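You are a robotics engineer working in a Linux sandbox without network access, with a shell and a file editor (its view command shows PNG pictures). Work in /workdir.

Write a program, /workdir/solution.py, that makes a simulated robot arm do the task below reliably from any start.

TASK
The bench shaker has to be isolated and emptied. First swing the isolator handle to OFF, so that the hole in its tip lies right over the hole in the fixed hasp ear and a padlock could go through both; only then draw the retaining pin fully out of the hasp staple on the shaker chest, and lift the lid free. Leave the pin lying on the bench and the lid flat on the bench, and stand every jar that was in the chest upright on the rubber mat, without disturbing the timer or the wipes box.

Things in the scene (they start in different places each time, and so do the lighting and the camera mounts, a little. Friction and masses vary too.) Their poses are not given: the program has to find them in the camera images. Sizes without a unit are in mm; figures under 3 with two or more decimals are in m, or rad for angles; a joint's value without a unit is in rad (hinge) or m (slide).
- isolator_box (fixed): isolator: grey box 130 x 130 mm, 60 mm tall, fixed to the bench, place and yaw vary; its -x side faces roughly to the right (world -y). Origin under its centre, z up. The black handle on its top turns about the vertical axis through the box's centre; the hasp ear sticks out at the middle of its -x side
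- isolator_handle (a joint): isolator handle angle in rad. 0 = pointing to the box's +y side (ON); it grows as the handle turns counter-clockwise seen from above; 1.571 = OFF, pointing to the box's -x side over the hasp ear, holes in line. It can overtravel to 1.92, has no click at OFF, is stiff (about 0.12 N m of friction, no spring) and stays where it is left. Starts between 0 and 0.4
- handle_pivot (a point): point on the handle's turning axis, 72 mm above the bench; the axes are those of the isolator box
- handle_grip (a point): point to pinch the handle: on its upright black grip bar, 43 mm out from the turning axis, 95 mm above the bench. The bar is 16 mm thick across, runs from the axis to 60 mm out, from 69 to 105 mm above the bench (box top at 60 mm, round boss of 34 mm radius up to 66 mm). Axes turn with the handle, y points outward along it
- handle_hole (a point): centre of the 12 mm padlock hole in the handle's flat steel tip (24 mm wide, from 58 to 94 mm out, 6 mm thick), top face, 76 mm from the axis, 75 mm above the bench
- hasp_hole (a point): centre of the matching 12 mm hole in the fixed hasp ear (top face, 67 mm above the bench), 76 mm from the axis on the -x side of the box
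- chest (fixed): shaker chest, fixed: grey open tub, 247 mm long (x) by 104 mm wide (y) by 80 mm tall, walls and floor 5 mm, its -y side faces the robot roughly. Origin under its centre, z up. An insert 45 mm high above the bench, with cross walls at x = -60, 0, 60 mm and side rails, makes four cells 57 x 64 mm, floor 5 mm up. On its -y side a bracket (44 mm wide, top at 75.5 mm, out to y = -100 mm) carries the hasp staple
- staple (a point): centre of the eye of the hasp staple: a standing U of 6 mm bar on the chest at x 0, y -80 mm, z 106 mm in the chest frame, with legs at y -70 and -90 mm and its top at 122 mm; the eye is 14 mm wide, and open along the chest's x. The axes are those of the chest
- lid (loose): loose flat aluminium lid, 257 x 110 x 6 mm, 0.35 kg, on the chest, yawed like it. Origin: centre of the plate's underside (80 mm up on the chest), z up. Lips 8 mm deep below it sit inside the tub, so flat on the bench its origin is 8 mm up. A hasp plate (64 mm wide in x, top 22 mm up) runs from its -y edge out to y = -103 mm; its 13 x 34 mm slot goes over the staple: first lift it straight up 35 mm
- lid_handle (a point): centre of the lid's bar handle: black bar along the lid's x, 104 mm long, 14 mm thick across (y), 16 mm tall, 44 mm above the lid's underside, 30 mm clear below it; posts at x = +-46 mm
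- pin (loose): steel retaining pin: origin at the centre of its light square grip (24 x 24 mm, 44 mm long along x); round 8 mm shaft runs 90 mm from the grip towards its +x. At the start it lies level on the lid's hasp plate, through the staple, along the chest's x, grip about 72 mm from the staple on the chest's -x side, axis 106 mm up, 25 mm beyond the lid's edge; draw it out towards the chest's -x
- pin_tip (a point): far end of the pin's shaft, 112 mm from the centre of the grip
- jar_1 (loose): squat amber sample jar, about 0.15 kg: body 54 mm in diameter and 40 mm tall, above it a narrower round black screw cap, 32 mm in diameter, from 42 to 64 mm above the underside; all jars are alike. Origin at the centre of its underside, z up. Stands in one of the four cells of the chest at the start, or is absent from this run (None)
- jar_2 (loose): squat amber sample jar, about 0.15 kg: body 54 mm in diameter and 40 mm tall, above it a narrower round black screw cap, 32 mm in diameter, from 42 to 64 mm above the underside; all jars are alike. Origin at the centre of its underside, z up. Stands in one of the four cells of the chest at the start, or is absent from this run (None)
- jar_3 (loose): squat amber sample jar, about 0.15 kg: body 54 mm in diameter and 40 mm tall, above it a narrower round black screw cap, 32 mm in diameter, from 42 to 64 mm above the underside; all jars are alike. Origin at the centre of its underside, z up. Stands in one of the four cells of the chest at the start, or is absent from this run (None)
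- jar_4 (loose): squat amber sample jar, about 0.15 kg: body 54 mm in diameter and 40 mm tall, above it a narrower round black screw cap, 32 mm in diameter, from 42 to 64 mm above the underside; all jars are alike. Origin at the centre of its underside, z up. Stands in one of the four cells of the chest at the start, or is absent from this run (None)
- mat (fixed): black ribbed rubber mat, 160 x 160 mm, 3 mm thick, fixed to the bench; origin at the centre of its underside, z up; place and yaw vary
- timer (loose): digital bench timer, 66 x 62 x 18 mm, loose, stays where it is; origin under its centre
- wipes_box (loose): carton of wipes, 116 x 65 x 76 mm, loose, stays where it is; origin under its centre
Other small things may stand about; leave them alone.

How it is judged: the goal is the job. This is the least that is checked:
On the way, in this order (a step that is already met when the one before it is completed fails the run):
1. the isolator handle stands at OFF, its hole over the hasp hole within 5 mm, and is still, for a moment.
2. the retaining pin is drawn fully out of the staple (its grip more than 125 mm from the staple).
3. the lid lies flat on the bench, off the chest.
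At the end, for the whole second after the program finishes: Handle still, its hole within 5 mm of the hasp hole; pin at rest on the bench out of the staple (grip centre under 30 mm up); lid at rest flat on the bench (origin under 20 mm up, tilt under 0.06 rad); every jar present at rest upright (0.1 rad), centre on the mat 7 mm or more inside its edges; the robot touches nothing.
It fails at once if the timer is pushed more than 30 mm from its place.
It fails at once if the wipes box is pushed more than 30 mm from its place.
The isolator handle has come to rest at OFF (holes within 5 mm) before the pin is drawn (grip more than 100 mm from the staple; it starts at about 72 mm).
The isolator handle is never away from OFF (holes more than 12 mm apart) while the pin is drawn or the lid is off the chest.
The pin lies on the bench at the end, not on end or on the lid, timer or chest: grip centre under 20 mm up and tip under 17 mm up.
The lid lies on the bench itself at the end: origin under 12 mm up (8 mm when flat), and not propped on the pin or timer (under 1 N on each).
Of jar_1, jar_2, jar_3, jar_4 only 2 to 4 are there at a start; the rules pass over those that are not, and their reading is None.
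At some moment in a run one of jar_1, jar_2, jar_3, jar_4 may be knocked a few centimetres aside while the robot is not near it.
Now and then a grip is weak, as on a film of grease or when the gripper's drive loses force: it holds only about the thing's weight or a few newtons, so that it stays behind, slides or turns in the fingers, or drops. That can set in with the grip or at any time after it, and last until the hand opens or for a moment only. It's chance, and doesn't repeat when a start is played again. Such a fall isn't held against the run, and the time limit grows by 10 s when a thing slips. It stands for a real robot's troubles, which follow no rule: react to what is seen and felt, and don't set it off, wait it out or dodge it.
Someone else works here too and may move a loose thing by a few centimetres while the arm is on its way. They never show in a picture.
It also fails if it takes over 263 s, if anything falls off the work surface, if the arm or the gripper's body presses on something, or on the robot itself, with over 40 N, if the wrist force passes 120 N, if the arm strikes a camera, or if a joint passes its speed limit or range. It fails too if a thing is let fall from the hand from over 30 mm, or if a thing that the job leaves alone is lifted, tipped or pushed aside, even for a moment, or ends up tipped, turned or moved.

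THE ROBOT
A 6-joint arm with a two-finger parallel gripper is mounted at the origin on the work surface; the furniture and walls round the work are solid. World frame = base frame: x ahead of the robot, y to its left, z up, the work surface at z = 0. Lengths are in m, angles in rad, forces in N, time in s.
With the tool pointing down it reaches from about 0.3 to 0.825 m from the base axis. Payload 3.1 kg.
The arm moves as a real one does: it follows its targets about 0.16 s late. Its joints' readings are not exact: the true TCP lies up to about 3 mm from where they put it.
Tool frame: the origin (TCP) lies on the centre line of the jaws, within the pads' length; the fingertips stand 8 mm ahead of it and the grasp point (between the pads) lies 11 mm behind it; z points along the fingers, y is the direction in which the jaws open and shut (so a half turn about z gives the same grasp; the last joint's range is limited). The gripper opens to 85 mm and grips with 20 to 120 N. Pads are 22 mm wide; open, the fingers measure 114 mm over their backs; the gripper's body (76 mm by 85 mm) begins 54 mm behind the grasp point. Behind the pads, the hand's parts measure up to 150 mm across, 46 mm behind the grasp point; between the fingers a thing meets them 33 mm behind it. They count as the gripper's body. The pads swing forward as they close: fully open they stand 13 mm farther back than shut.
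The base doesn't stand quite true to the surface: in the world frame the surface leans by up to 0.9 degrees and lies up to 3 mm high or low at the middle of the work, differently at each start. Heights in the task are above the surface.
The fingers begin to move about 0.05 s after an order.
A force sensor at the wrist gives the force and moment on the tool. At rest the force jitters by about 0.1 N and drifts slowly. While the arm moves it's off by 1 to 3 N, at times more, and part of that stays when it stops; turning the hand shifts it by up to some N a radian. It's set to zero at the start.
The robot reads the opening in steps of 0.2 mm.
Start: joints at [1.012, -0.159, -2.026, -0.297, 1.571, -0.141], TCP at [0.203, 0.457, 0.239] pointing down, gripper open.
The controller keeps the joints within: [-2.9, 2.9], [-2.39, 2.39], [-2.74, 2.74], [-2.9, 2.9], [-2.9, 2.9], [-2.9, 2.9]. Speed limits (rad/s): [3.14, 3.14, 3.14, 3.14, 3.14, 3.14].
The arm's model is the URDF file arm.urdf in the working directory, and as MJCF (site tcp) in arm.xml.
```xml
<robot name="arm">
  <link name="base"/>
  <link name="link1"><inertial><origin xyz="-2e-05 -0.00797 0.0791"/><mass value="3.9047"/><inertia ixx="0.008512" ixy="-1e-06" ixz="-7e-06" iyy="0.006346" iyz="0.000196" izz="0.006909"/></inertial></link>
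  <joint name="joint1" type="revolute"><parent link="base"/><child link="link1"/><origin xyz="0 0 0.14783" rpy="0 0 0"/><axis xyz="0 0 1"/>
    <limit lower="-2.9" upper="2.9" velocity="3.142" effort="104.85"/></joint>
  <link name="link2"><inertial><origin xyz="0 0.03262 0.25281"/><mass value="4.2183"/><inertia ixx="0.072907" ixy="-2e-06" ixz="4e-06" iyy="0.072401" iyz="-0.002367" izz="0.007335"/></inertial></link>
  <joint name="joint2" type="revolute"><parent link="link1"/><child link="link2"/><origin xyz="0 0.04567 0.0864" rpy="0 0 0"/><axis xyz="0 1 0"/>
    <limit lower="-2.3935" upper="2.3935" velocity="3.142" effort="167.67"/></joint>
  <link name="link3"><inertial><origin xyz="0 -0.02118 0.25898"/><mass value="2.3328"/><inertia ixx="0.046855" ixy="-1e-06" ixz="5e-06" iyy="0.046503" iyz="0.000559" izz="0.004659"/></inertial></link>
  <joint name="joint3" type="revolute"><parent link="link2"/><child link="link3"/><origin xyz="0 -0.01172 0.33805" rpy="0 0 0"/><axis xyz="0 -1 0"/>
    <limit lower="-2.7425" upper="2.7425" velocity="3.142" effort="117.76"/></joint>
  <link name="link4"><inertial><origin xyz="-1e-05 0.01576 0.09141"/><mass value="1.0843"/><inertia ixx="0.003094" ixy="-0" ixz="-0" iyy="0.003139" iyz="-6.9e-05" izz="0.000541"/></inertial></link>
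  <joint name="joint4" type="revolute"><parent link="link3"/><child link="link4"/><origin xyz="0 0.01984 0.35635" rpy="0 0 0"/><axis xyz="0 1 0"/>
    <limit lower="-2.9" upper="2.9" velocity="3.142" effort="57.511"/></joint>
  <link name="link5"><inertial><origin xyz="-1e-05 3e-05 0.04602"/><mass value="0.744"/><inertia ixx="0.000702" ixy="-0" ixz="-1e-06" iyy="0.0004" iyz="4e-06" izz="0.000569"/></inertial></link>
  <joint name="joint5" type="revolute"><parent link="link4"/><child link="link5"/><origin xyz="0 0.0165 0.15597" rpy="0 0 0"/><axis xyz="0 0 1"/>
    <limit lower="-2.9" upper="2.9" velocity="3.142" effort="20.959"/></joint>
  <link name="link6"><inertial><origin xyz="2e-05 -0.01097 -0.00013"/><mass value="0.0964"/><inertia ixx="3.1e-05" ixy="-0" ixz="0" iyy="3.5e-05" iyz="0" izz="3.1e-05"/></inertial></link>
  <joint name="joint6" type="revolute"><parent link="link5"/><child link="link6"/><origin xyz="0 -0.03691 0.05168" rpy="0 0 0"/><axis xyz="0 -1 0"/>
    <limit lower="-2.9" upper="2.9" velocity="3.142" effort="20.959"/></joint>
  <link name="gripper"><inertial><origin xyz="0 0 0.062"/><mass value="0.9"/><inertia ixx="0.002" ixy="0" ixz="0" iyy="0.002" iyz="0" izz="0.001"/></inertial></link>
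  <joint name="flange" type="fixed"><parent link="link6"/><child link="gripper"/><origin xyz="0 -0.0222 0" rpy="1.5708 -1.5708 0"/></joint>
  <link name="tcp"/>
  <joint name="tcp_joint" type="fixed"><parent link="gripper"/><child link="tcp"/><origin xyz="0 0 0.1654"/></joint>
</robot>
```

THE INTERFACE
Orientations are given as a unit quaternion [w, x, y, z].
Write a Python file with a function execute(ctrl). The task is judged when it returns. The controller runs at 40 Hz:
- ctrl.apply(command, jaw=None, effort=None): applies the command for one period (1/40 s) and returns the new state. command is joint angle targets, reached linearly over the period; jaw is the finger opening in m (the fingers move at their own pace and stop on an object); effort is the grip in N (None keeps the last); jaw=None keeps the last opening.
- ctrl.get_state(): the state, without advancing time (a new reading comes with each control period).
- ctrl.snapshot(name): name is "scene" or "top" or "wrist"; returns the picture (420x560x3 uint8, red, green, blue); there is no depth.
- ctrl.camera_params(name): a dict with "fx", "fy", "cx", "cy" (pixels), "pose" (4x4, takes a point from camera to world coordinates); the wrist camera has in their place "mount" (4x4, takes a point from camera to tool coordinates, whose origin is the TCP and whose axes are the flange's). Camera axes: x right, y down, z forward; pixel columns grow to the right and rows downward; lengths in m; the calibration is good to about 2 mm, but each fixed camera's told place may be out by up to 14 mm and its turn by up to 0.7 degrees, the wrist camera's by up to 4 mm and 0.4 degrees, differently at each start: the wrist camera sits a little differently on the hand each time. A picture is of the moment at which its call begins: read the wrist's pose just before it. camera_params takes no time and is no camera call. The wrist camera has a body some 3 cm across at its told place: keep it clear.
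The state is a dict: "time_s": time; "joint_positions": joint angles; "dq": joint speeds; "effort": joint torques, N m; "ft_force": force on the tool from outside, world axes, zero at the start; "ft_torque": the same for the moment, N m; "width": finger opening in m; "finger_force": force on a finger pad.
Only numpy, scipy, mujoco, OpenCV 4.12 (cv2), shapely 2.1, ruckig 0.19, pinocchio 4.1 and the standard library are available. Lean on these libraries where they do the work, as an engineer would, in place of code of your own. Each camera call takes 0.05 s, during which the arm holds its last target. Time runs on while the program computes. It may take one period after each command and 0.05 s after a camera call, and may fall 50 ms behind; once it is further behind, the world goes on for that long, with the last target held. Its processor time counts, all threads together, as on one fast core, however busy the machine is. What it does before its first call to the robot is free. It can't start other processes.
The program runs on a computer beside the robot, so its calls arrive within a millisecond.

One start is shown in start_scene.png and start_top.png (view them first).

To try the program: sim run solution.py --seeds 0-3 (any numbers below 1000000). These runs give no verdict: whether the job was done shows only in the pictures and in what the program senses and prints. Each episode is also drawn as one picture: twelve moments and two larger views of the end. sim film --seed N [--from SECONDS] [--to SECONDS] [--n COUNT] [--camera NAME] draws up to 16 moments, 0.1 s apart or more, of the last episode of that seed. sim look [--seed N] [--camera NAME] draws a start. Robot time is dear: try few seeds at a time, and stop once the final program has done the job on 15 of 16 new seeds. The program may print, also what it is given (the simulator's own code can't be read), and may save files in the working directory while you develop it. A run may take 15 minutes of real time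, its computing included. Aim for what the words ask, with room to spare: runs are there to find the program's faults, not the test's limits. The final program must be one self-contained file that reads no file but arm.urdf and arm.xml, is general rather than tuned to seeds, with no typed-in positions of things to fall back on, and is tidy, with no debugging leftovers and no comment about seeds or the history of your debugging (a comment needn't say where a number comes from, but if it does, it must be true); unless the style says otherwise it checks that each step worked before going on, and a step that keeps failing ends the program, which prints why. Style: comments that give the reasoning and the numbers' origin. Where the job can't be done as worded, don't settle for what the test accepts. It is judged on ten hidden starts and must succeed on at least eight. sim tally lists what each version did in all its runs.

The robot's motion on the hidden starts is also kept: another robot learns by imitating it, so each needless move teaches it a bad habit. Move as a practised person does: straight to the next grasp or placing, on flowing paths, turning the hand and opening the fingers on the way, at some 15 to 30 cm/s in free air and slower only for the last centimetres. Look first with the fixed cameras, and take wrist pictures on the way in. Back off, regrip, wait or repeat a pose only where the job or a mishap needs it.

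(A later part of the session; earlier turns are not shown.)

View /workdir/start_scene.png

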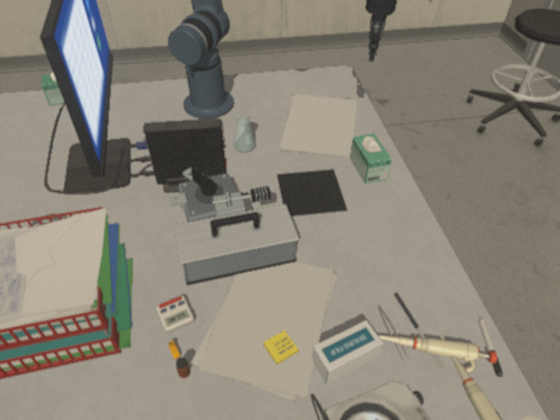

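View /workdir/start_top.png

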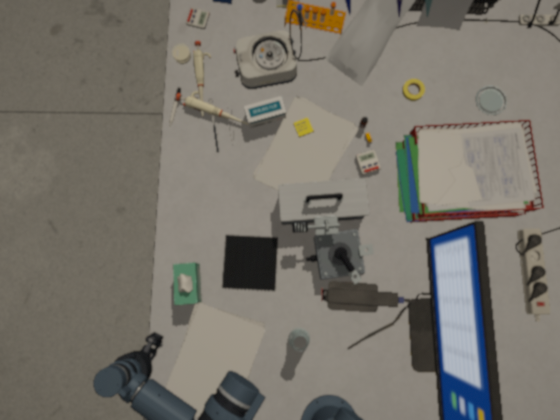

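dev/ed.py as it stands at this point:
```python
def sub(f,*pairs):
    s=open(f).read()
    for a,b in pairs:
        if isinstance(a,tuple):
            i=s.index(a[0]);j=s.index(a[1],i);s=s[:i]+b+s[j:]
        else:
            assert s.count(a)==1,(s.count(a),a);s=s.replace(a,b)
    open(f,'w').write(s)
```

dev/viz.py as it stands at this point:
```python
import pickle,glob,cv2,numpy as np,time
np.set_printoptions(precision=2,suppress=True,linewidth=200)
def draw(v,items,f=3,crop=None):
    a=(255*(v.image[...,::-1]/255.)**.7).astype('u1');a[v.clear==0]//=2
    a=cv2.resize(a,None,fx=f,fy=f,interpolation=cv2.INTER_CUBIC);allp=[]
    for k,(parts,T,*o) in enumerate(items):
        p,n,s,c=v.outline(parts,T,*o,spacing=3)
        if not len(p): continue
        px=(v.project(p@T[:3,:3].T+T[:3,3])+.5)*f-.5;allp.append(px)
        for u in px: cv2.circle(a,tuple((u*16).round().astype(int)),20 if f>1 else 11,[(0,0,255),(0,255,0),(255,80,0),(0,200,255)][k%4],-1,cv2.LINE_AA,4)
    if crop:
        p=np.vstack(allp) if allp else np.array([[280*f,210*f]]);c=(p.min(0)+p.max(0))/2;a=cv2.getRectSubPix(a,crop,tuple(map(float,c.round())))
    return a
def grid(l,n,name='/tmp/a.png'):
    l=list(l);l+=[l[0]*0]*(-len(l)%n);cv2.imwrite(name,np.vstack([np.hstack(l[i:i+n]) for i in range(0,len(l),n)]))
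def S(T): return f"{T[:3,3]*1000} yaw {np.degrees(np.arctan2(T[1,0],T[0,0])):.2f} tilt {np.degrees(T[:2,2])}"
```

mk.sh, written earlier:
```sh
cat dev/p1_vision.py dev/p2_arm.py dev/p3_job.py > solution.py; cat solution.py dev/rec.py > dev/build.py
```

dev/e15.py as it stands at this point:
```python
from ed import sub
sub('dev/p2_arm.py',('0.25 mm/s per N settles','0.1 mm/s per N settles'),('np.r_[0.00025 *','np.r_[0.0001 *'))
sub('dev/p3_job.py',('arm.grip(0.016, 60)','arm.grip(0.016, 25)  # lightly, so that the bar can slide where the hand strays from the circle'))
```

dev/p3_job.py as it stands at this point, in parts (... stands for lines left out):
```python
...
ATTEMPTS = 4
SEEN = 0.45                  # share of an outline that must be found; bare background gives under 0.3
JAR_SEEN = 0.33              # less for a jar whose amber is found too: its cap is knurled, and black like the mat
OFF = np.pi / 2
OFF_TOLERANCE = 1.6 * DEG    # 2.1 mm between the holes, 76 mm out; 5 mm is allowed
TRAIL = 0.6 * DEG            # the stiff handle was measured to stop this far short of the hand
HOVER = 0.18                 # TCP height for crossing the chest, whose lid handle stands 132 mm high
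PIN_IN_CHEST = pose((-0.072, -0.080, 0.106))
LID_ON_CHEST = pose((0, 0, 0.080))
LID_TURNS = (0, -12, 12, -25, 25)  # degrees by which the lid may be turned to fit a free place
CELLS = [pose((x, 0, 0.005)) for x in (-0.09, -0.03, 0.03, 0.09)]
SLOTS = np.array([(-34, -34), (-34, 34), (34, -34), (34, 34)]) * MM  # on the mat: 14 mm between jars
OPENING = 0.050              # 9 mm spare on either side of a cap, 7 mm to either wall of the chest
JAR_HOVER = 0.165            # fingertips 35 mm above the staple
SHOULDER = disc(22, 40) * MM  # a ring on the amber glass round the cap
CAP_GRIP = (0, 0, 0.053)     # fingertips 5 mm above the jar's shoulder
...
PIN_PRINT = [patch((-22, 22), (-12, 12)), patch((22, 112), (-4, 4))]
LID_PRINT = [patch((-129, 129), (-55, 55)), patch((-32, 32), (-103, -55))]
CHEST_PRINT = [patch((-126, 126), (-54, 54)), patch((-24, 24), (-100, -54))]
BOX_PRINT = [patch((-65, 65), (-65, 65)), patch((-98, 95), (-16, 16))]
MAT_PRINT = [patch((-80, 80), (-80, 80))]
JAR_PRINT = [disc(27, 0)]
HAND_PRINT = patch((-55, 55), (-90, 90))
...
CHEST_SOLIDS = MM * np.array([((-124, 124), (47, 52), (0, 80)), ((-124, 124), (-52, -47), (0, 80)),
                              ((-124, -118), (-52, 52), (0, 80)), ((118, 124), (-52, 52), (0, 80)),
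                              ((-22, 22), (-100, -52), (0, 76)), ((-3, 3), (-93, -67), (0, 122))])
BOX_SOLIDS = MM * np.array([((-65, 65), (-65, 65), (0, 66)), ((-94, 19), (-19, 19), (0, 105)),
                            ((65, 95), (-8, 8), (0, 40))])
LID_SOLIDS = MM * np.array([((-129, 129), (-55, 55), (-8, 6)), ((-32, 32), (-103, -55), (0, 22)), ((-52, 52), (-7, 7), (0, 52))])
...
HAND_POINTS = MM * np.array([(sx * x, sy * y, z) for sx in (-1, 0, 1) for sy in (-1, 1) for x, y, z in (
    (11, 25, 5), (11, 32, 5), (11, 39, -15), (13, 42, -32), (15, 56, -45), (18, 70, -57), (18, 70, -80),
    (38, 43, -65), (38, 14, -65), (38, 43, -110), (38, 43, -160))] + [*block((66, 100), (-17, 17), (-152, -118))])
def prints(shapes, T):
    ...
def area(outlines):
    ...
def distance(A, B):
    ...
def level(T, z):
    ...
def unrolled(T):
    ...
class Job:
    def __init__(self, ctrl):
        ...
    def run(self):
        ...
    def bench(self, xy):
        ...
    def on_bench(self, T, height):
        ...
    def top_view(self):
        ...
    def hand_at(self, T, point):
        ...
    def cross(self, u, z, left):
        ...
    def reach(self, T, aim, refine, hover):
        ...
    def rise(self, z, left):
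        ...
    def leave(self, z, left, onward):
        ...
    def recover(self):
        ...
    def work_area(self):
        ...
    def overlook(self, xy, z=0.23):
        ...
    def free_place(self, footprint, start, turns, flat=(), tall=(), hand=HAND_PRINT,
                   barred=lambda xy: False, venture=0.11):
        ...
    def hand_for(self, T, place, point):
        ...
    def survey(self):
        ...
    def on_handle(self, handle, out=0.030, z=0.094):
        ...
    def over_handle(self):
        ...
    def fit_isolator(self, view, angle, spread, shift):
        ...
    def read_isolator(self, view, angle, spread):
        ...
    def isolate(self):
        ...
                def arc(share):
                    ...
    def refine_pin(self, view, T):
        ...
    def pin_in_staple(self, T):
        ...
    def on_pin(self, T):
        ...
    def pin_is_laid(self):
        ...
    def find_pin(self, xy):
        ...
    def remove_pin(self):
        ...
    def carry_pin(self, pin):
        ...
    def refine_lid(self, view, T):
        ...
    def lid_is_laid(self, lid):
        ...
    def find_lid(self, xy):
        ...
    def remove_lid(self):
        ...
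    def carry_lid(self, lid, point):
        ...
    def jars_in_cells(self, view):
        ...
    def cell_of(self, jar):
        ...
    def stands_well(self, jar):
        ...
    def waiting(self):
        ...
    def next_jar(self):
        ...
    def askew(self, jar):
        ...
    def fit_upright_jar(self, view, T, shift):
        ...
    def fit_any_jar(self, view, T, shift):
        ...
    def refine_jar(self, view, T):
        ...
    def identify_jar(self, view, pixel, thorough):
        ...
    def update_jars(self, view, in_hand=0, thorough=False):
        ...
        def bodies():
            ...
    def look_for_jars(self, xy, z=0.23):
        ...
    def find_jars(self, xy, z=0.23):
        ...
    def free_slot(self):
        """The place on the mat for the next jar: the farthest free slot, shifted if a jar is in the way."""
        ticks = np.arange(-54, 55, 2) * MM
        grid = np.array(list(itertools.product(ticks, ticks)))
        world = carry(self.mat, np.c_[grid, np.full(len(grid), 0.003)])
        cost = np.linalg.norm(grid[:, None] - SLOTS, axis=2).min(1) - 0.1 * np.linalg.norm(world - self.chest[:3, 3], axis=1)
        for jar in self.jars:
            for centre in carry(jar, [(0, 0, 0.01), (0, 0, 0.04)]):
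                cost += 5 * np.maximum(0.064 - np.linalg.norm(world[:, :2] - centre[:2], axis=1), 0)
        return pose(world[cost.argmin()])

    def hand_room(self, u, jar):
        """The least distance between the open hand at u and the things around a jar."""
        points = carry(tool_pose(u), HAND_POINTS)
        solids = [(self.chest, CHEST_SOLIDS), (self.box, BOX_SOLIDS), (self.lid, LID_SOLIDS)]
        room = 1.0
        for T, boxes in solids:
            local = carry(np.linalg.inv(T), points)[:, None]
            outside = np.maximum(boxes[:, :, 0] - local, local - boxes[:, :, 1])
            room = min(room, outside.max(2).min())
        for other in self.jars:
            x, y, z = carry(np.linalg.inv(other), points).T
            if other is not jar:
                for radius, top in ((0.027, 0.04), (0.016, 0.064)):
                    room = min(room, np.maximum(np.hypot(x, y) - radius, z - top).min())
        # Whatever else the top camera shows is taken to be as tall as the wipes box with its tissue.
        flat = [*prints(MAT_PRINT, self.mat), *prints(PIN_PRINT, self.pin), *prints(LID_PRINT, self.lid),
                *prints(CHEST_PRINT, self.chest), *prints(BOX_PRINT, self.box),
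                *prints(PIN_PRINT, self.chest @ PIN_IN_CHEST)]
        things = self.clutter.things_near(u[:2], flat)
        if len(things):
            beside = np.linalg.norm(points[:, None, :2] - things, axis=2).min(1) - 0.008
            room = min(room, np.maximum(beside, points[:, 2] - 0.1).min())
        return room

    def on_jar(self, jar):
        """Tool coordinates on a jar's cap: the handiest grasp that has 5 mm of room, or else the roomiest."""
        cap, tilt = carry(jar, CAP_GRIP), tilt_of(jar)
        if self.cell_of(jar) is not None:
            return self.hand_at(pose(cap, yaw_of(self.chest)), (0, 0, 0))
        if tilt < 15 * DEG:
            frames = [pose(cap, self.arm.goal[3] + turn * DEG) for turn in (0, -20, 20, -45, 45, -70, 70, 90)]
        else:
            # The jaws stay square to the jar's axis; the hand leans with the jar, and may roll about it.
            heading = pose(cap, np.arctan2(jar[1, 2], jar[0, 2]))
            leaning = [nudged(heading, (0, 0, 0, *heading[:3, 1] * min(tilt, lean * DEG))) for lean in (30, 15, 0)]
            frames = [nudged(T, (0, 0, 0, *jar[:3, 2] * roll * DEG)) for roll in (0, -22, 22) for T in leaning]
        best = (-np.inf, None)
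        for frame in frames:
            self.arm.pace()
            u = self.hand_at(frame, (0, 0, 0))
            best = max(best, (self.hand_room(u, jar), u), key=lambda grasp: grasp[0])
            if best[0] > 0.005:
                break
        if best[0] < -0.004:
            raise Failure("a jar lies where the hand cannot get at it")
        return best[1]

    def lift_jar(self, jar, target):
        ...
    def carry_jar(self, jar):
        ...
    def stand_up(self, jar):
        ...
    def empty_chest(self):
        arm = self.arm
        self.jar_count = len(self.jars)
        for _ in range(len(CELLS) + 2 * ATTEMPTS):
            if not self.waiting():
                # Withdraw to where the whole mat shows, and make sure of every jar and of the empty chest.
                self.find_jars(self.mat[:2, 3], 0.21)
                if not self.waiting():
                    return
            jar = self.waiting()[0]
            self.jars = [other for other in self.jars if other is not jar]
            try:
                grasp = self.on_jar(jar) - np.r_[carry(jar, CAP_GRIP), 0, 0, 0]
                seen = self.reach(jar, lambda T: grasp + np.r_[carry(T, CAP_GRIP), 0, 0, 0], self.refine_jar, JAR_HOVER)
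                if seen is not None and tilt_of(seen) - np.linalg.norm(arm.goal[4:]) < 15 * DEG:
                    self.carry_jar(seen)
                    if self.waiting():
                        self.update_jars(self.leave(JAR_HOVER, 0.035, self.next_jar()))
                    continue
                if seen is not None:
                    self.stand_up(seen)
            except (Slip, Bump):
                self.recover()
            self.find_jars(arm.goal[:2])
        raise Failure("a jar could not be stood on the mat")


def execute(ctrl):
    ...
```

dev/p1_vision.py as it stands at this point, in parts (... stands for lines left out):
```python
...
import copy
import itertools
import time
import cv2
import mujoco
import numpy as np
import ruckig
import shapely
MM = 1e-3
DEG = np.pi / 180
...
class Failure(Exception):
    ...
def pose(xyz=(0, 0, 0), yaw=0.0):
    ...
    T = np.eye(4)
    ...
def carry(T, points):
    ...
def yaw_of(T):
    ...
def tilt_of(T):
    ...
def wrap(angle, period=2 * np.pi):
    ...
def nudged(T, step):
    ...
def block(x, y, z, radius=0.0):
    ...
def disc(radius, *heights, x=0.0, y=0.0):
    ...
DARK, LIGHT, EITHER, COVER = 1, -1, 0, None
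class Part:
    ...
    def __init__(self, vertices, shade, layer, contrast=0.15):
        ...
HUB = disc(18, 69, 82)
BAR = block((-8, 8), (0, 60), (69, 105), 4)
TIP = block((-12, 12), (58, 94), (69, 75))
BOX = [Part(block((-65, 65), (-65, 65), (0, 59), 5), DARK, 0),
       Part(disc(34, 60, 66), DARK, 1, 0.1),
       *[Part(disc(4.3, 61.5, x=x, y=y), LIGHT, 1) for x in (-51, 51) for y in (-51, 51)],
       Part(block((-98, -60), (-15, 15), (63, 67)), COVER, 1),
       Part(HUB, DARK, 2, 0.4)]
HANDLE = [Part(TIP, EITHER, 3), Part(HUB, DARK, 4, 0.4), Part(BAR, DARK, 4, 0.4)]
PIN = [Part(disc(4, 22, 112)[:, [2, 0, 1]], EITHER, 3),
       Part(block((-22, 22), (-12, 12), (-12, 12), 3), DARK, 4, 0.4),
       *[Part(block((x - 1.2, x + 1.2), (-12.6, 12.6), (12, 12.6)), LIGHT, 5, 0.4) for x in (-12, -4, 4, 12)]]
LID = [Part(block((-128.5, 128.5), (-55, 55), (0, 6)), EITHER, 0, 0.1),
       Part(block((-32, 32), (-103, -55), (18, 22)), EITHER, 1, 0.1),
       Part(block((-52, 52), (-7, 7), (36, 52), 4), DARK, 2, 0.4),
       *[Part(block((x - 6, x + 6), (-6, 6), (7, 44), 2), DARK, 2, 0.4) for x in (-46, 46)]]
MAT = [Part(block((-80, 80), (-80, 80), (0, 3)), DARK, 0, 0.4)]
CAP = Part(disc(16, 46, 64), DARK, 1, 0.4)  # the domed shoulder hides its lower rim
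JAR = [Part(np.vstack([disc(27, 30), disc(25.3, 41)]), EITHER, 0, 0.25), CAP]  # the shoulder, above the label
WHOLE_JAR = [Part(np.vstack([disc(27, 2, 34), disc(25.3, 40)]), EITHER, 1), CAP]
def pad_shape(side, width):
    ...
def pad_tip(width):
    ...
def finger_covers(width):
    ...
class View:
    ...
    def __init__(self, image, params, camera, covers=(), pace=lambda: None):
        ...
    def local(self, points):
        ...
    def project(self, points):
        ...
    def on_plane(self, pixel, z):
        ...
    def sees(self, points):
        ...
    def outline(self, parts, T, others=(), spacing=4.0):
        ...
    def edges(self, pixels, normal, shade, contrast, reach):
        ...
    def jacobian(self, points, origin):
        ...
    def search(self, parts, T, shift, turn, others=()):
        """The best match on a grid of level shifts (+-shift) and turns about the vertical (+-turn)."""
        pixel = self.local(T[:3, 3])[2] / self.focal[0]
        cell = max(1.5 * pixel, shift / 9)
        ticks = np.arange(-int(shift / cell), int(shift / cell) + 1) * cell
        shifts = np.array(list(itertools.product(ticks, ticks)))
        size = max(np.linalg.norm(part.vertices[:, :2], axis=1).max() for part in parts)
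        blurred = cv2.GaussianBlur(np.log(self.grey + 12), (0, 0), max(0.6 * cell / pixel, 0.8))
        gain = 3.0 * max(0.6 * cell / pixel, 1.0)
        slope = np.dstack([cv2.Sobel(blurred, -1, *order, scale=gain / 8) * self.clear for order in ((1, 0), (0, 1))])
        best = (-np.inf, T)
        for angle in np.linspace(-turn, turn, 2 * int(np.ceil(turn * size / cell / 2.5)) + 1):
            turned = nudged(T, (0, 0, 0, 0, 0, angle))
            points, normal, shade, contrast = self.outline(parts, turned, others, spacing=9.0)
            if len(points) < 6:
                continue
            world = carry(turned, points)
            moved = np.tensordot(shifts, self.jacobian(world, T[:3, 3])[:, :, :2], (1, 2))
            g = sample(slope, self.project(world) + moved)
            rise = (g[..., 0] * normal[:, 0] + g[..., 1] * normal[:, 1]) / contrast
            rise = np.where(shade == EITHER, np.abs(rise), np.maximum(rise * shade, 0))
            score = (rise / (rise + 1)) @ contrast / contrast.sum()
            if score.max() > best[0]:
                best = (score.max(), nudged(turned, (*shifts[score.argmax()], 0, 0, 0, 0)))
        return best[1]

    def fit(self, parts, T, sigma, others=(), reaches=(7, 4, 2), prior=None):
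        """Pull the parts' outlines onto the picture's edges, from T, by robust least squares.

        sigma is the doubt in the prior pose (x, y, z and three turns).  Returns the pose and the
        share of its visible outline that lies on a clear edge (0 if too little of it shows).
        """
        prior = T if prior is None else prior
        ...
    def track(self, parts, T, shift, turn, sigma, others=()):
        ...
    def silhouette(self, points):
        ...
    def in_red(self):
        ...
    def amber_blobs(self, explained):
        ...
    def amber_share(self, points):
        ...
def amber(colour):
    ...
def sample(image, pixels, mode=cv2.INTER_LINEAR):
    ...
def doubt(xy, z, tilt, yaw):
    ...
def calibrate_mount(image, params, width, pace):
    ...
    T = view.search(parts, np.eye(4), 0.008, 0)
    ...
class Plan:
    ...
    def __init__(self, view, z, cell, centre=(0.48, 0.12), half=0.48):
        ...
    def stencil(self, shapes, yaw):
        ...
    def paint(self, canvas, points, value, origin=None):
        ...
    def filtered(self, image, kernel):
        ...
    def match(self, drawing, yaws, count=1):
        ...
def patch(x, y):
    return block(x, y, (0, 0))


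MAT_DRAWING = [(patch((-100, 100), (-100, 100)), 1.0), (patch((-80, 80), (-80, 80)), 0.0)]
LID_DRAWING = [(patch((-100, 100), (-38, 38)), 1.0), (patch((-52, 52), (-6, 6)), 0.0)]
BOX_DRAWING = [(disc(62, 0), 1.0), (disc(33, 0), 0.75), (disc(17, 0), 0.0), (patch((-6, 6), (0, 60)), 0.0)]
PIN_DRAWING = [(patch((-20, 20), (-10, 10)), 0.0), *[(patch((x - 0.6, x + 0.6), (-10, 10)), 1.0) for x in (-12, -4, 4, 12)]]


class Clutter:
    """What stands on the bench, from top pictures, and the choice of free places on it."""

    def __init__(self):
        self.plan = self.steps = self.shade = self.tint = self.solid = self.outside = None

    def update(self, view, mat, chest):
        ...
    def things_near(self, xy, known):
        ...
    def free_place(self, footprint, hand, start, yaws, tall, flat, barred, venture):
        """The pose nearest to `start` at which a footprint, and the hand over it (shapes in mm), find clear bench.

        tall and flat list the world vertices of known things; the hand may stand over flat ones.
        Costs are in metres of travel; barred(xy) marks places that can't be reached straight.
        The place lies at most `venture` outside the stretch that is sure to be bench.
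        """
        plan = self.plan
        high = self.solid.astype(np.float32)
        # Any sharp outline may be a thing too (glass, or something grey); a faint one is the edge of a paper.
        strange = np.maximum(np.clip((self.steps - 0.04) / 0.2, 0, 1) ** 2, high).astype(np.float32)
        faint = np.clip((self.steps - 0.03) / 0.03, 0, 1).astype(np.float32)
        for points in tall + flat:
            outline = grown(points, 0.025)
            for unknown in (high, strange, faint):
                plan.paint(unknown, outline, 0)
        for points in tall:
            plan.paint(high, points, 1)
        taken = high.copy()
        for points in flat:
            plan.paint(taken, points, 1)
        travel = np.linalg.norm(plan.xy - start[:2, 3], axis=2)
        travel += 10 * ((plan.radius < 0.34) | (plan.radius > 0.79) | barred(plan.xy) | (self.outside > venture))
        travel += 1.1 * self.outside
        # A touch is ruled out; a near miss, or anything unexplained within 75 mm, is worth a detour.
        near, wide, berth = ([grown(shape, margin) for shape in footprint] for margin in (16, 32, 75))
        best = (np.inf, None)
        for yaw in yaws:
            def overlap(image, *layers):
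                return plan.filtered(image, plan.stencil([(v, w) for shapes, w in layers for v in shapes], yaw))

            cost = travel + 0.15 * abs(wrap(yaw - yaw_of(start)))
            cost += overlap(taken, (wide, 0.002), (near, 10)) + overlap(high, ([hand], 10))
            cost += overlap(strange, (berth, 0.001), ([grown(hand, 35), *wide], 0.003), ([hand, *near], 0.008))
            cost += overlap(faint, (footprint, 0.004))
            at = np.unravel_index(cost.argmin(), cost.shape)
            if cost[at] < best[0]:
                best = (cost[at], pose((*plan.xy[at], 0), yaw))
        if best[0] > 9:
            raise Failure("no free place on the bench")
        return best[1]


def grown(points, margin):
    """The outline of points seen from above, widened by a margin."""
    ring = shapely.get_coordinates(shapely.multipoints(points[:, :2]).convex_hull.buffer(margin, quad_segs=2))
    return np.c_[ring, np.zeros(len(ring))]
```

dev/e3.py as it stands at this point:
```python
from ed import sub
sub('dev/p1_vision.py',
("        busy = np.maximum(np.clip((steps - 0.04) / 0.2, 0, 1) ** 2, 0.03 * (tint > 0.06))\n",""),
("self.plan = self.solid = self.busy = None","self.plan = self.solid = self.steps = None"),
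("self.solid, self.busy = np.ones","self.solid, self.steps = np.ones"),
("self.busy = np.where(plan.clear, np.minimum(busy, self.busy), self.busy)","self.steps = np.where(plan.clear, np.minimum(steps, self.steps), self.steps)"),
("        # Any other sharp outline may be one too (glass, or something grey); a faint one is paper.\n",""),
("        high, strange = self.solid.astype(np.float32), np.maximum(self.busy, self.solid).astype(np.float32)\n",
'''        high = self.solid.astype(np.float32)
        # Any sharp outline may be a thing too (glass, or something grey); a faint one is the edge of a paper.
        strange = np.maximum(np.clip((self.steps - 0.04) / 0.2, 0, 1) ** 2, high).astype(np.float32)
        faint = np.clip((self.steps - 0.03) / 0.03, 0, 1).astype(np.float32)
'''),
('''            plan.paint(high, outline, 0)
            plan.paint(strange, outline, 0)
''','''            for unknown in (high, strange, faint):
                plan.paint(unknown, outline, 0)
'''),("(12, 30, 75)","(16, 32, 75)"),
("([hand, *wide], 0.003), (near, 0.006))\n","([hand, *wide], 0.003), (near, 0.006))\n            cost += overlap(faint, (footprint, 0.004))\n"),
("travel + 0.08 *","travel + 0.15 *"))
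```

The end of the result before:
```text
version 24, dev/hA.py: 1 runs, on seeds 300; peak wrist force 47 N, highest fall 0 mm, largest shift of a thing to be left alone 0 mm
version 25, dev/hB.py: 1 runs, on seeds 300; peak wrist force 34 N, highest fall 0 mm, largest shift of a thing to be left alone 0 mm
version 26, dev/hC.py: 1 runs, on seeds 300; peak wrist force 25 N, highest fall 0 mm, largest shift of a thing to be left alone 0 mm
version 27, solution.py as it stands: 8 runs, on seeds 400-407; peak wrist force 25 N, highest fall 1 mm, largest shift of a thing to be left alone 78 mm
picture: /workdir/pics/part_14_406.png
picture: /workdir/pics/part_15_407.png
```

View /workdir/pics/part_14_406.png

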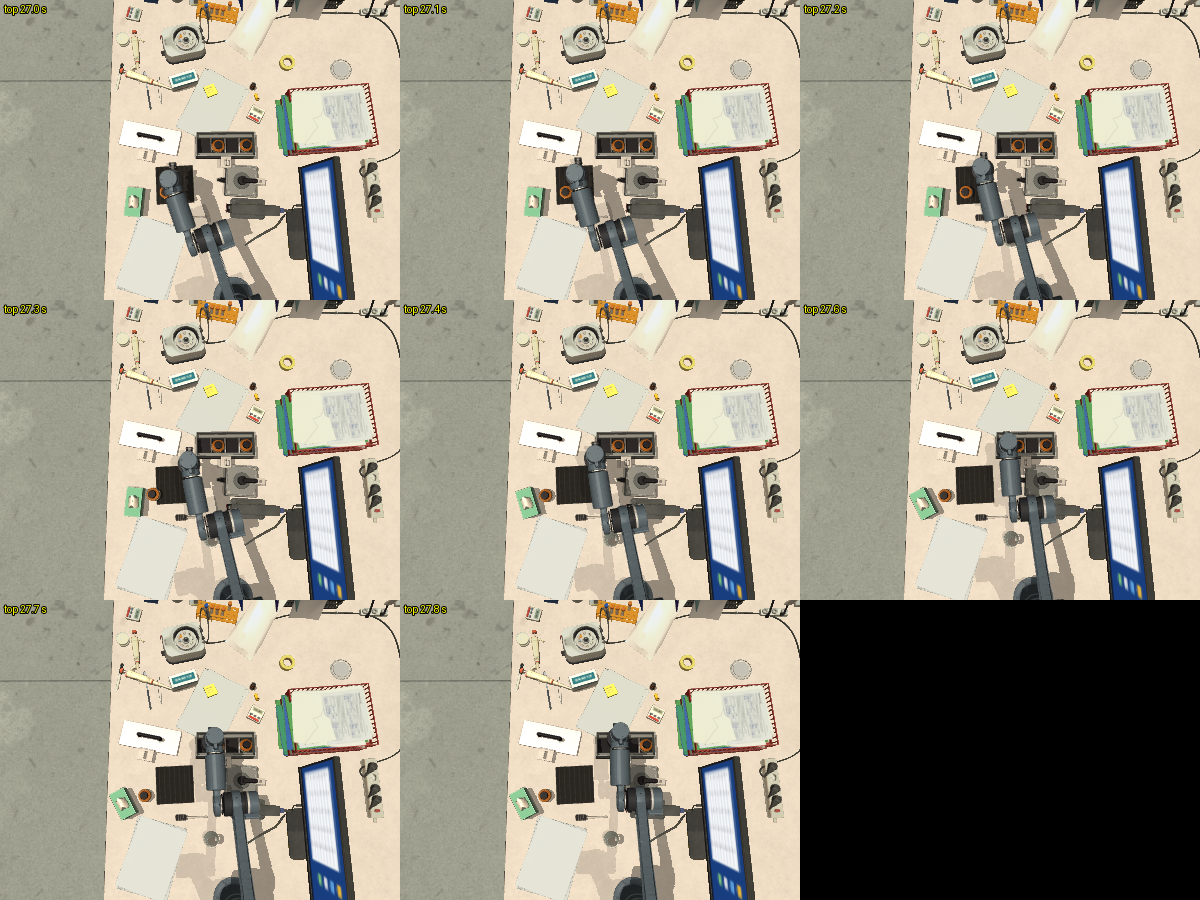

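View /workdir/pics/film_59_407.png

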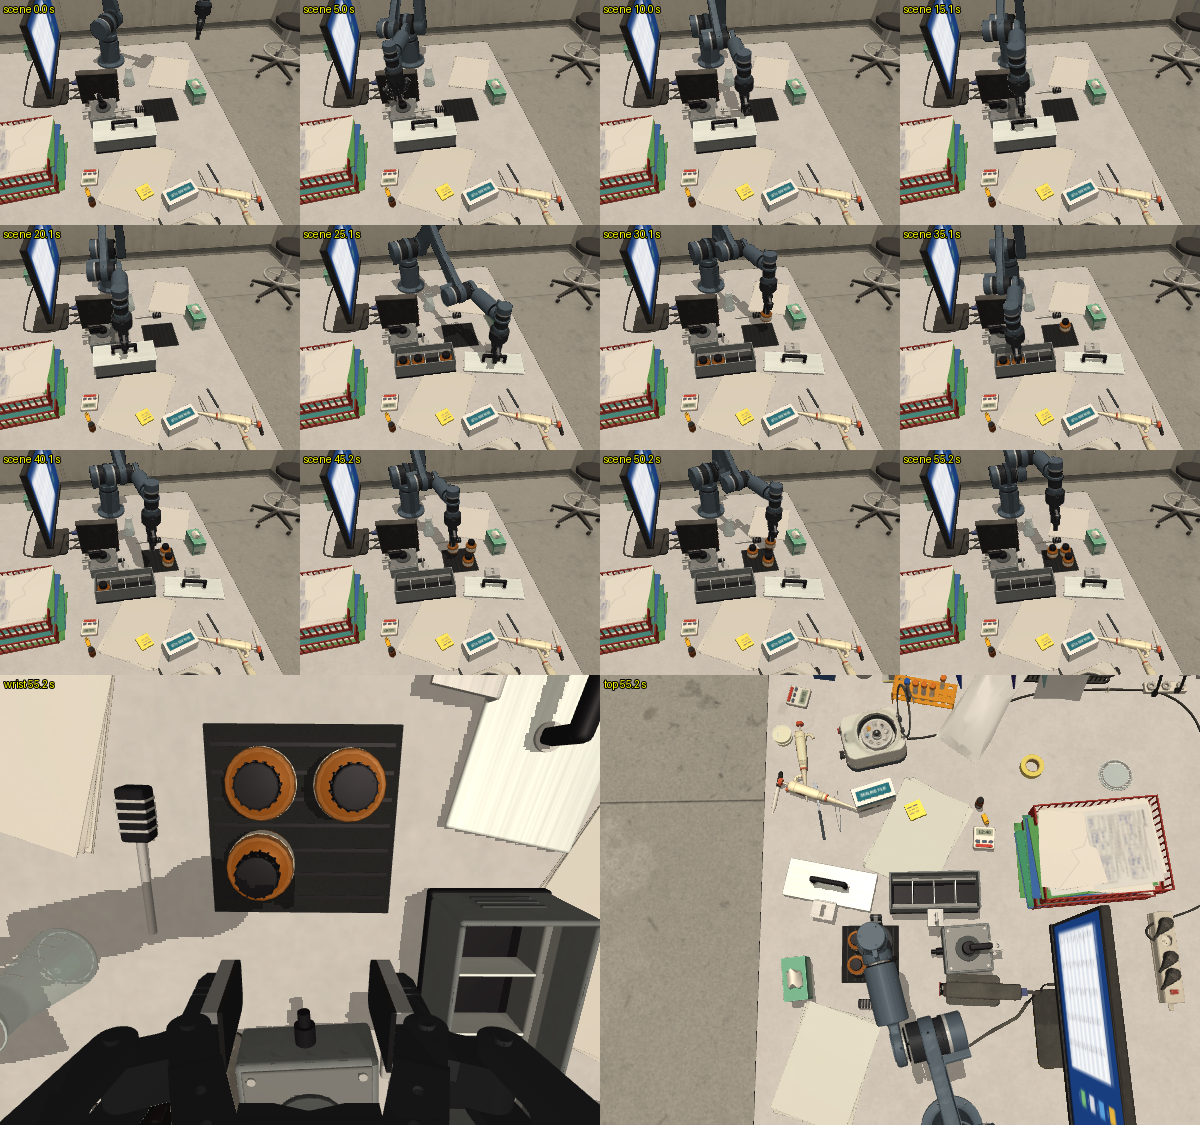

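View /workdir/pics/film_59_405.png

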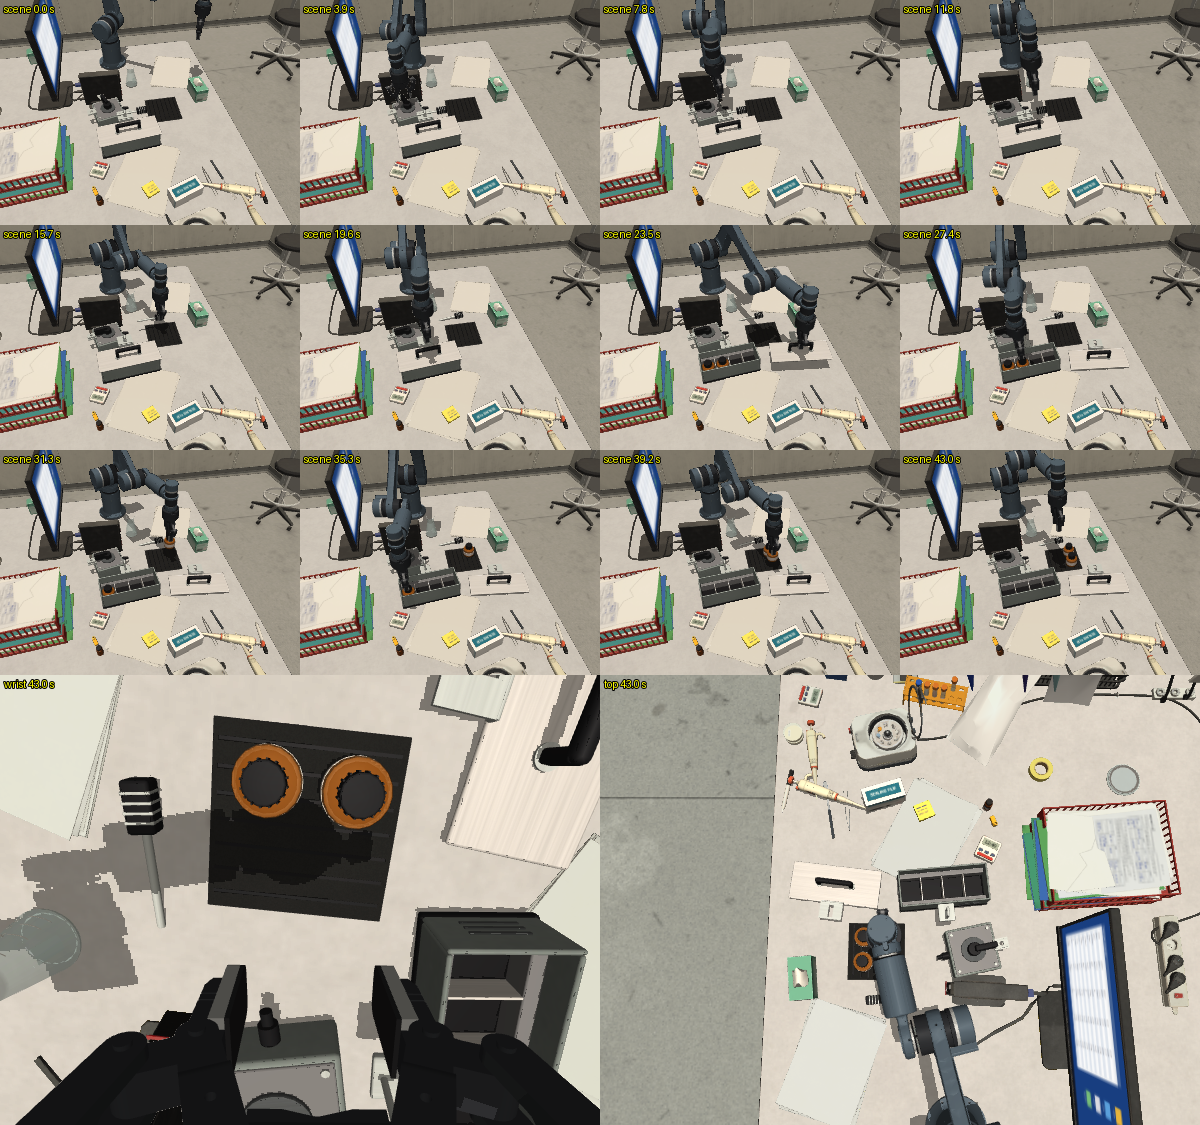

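```bash
cd /workdir && cat > dev/e16.py <<'E'
from ed import sub
sub('dev/p3_job.py',
('''        """The place on the mat for the next jar: the farthest free slot, shifted if a jar is in the way."""
''','''        """The place on the mat for the next jar: a free slot, shifted if a jar is in the way.

        The isolator's side fills first: that way is short, and a jar knocked from there has the mat's
        width to stop on before it could reach the wipes box.
        """
'''),
("- 0.1 * np.linalg.norm(world - self.chest[:3, 3], axis=1)","+ 0.1 * np.linalg.norm(world - self.box[:3, 3], axis=1)"),
('''                *prints(PIN_PRINT, self.chest @ PIN_IN_CHEST)]
''','''                *prints(PIN_PRINT, self.chest @ PIN_IN_CHEST), carry(jar, disc(27, 0, 44) * MM)]
'''),
('''        if best[0] < -0.004:
            raise Failure("a jar lies where the hand cannot get at it")
        return best[1]
''','''        return best[1]

    def check_room(self, jar):
        """Make sure that the hand can get at a stray jar; what stands close by may have been moved too."""
        if self.hand_room(self.on_jar(jar), jar) < 0.005:
            self.clutter.update(self.overlook(jar[:2, 3]), self.mat, self.chest)
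            if self.hand_room(self.on_jar(jar), jar) < -0.004:
                raise Failure("a jar lies where the hand cannot get at it")
'''),
('''            try:
                grasp = self.on_jar''','''            try:
                if self.cell_of(jar) is None:
                    self.check_room(jar)
                grasp = self.on_jar'''),
("Whatever else the top camera shows","Whatever else the pictures show"))
sub('dev/p1_vision.py',("What stands on the bench, from top pictures,","What stands on the bench, from pictures taken from above,"))
E
python dev/e16.py && sh dev/mk.sh && sed 's/+ 0.1 \* np.linalg.norm(world - self.box\[:3, 3\]/- 0.1 * np.linalg.norm(world - self.chest[:3, 3]/' dev/build.py > dev/old_slots.py && cat >> dev/old_slots.py <<'E'
_wrap(Job,'check_room',lambda s,r:(_pk.dump((s.clutter.solid,s.clutter.plan.colour,s.clutter.plan.clear),open('data/clut.pk','wb')),'ok')[1])
_hr=Job.hand_room
def hr(s,u,j):
    r=_hr(s,u,j)
    if not s.stands_well(j): print('room',round(r*1e3,1),round(u[3]/DEG))
    return r
Job.hand_room=hr
E
sim run dev/old_slots.py --seeds 406
```

```text
seed 406: ran (50.2 s, 0.07 s of it while the program computed)
  peaks (forces smoothed over 0.04 s; joint_speed as a share of its limit): {'wrist_N': 17.4, 'joint_speed': 0.44}; upsets: ['jar_4 knocked at 27.2 s']
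  printed:
    7.0 isolate 89.99
    12.7 remove_pin [325.4 206.9  14.5] yaw -95.37 tilt [ 1.8 -3.3]
    20.1 remove_lid ('[666.2 341.2   6. ] yaw -102.75 tilt [ 1.  -0.2]', 3)
    33.5 identify_jar ('[418.6 361.    1.9] yaw -0.00 tilt [-0. -0.]', 0.62)
    room -4.3 89
    room -5.5 69
    room 10.0 109
    room 10.0 109
    33.5 check_room ok
    room -4.3 89
    room -5.5 69
    room 10.0 109
    48.7 find_jars ['[431.6 270.5   6.9] yaw 0.00 tilt [0. 0.]', '[499.9 270.5   4.5] yaw 0.00 tilt [-0.  0.]', '[433.4 202.2   1.2] yaw -0.00 tilt [0. 0.]']
    48.7 empty_chest [[-33.0, 37.0, 10.0], [35.0, 35.0, 7.0], [-33.0, -31.0, 4.0]]
    Done: isolator OFF, pin and lid on the bench, 3 jars on the mat.
    data/run_1799232491_289.pkl
seed 406 drawn, picture: /workdir/pics/film_60_406.png
1 run
```

```bash
cd /workdir && cat > dev/q7.py <<'E'
from viz import *
import build as B
from build import *
R=pickle.load(open(sorted(glob.glob('data/run_*'))[-1],'rb'))
def V(i):
    im,p,c,cl,t=R['views'][i];v=B.View(im,p,c);v.clear=cl;return v
g=lambda i,n:[x[2] for x in R['fits'] if x[0]==i and x[1]==n][-1]
mat,ch=g(2,'MAT'),level(g(9,'LID'),0);C=Clutter()
v0=V(0);v0.camera=V(5).camera
for v in (v0,V(5),V(10)): C.update(v,mat,ch)
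def show():
    a=C.plan.colour[...,::-1].astype('u1').copy();a[~C.plan.clear]//=3;a[C.solid]=a[C.solid]//2+np.uint8([0,0,127])
    return cv2.resize(a[::-1,::-1][40:130,15:115],None,fx=5,fy=5,interpolation=cv2.INTER_NEAREST)
o=[show()];print([(i,round(v[4],1)) for i,v in enumerate(R['views'])])
for i in (18,len(R['views'])-2):
    C.update(V(i),mat,ch);o.append(show())
o+=[cv2.resize(R['views'][i][0][...,::-1],(500,450)) for i in (len(R['views'])-1,18,len(R['views'])-2)]
grid(o,3)
E
python dev/q7.py; sim film --seed 406 --from 33 --to 37 --n 8 --camera scene
```

View /tmp/a.png

```text
[(0, 0), (1, 0), (2, 1.4), (3, 2.1), (4, 3.0), (5, 6.0), (6, 6.8), (7, 8.0), (8, 12.6), (9, 14.4), (10, 15.2), (11, 19.3), (12, 20.0), (13, 21.3), (14, 26.4), (15, 27.9), (16, 30.9), (17, 33.4), (18, 35.8), (19, 38.2), (20, 40.5), (21, 42.4), (22, 45.8), (23, 48.7), (24, 48.7)]
picture: /workdir/pics/part_16_406.png
```

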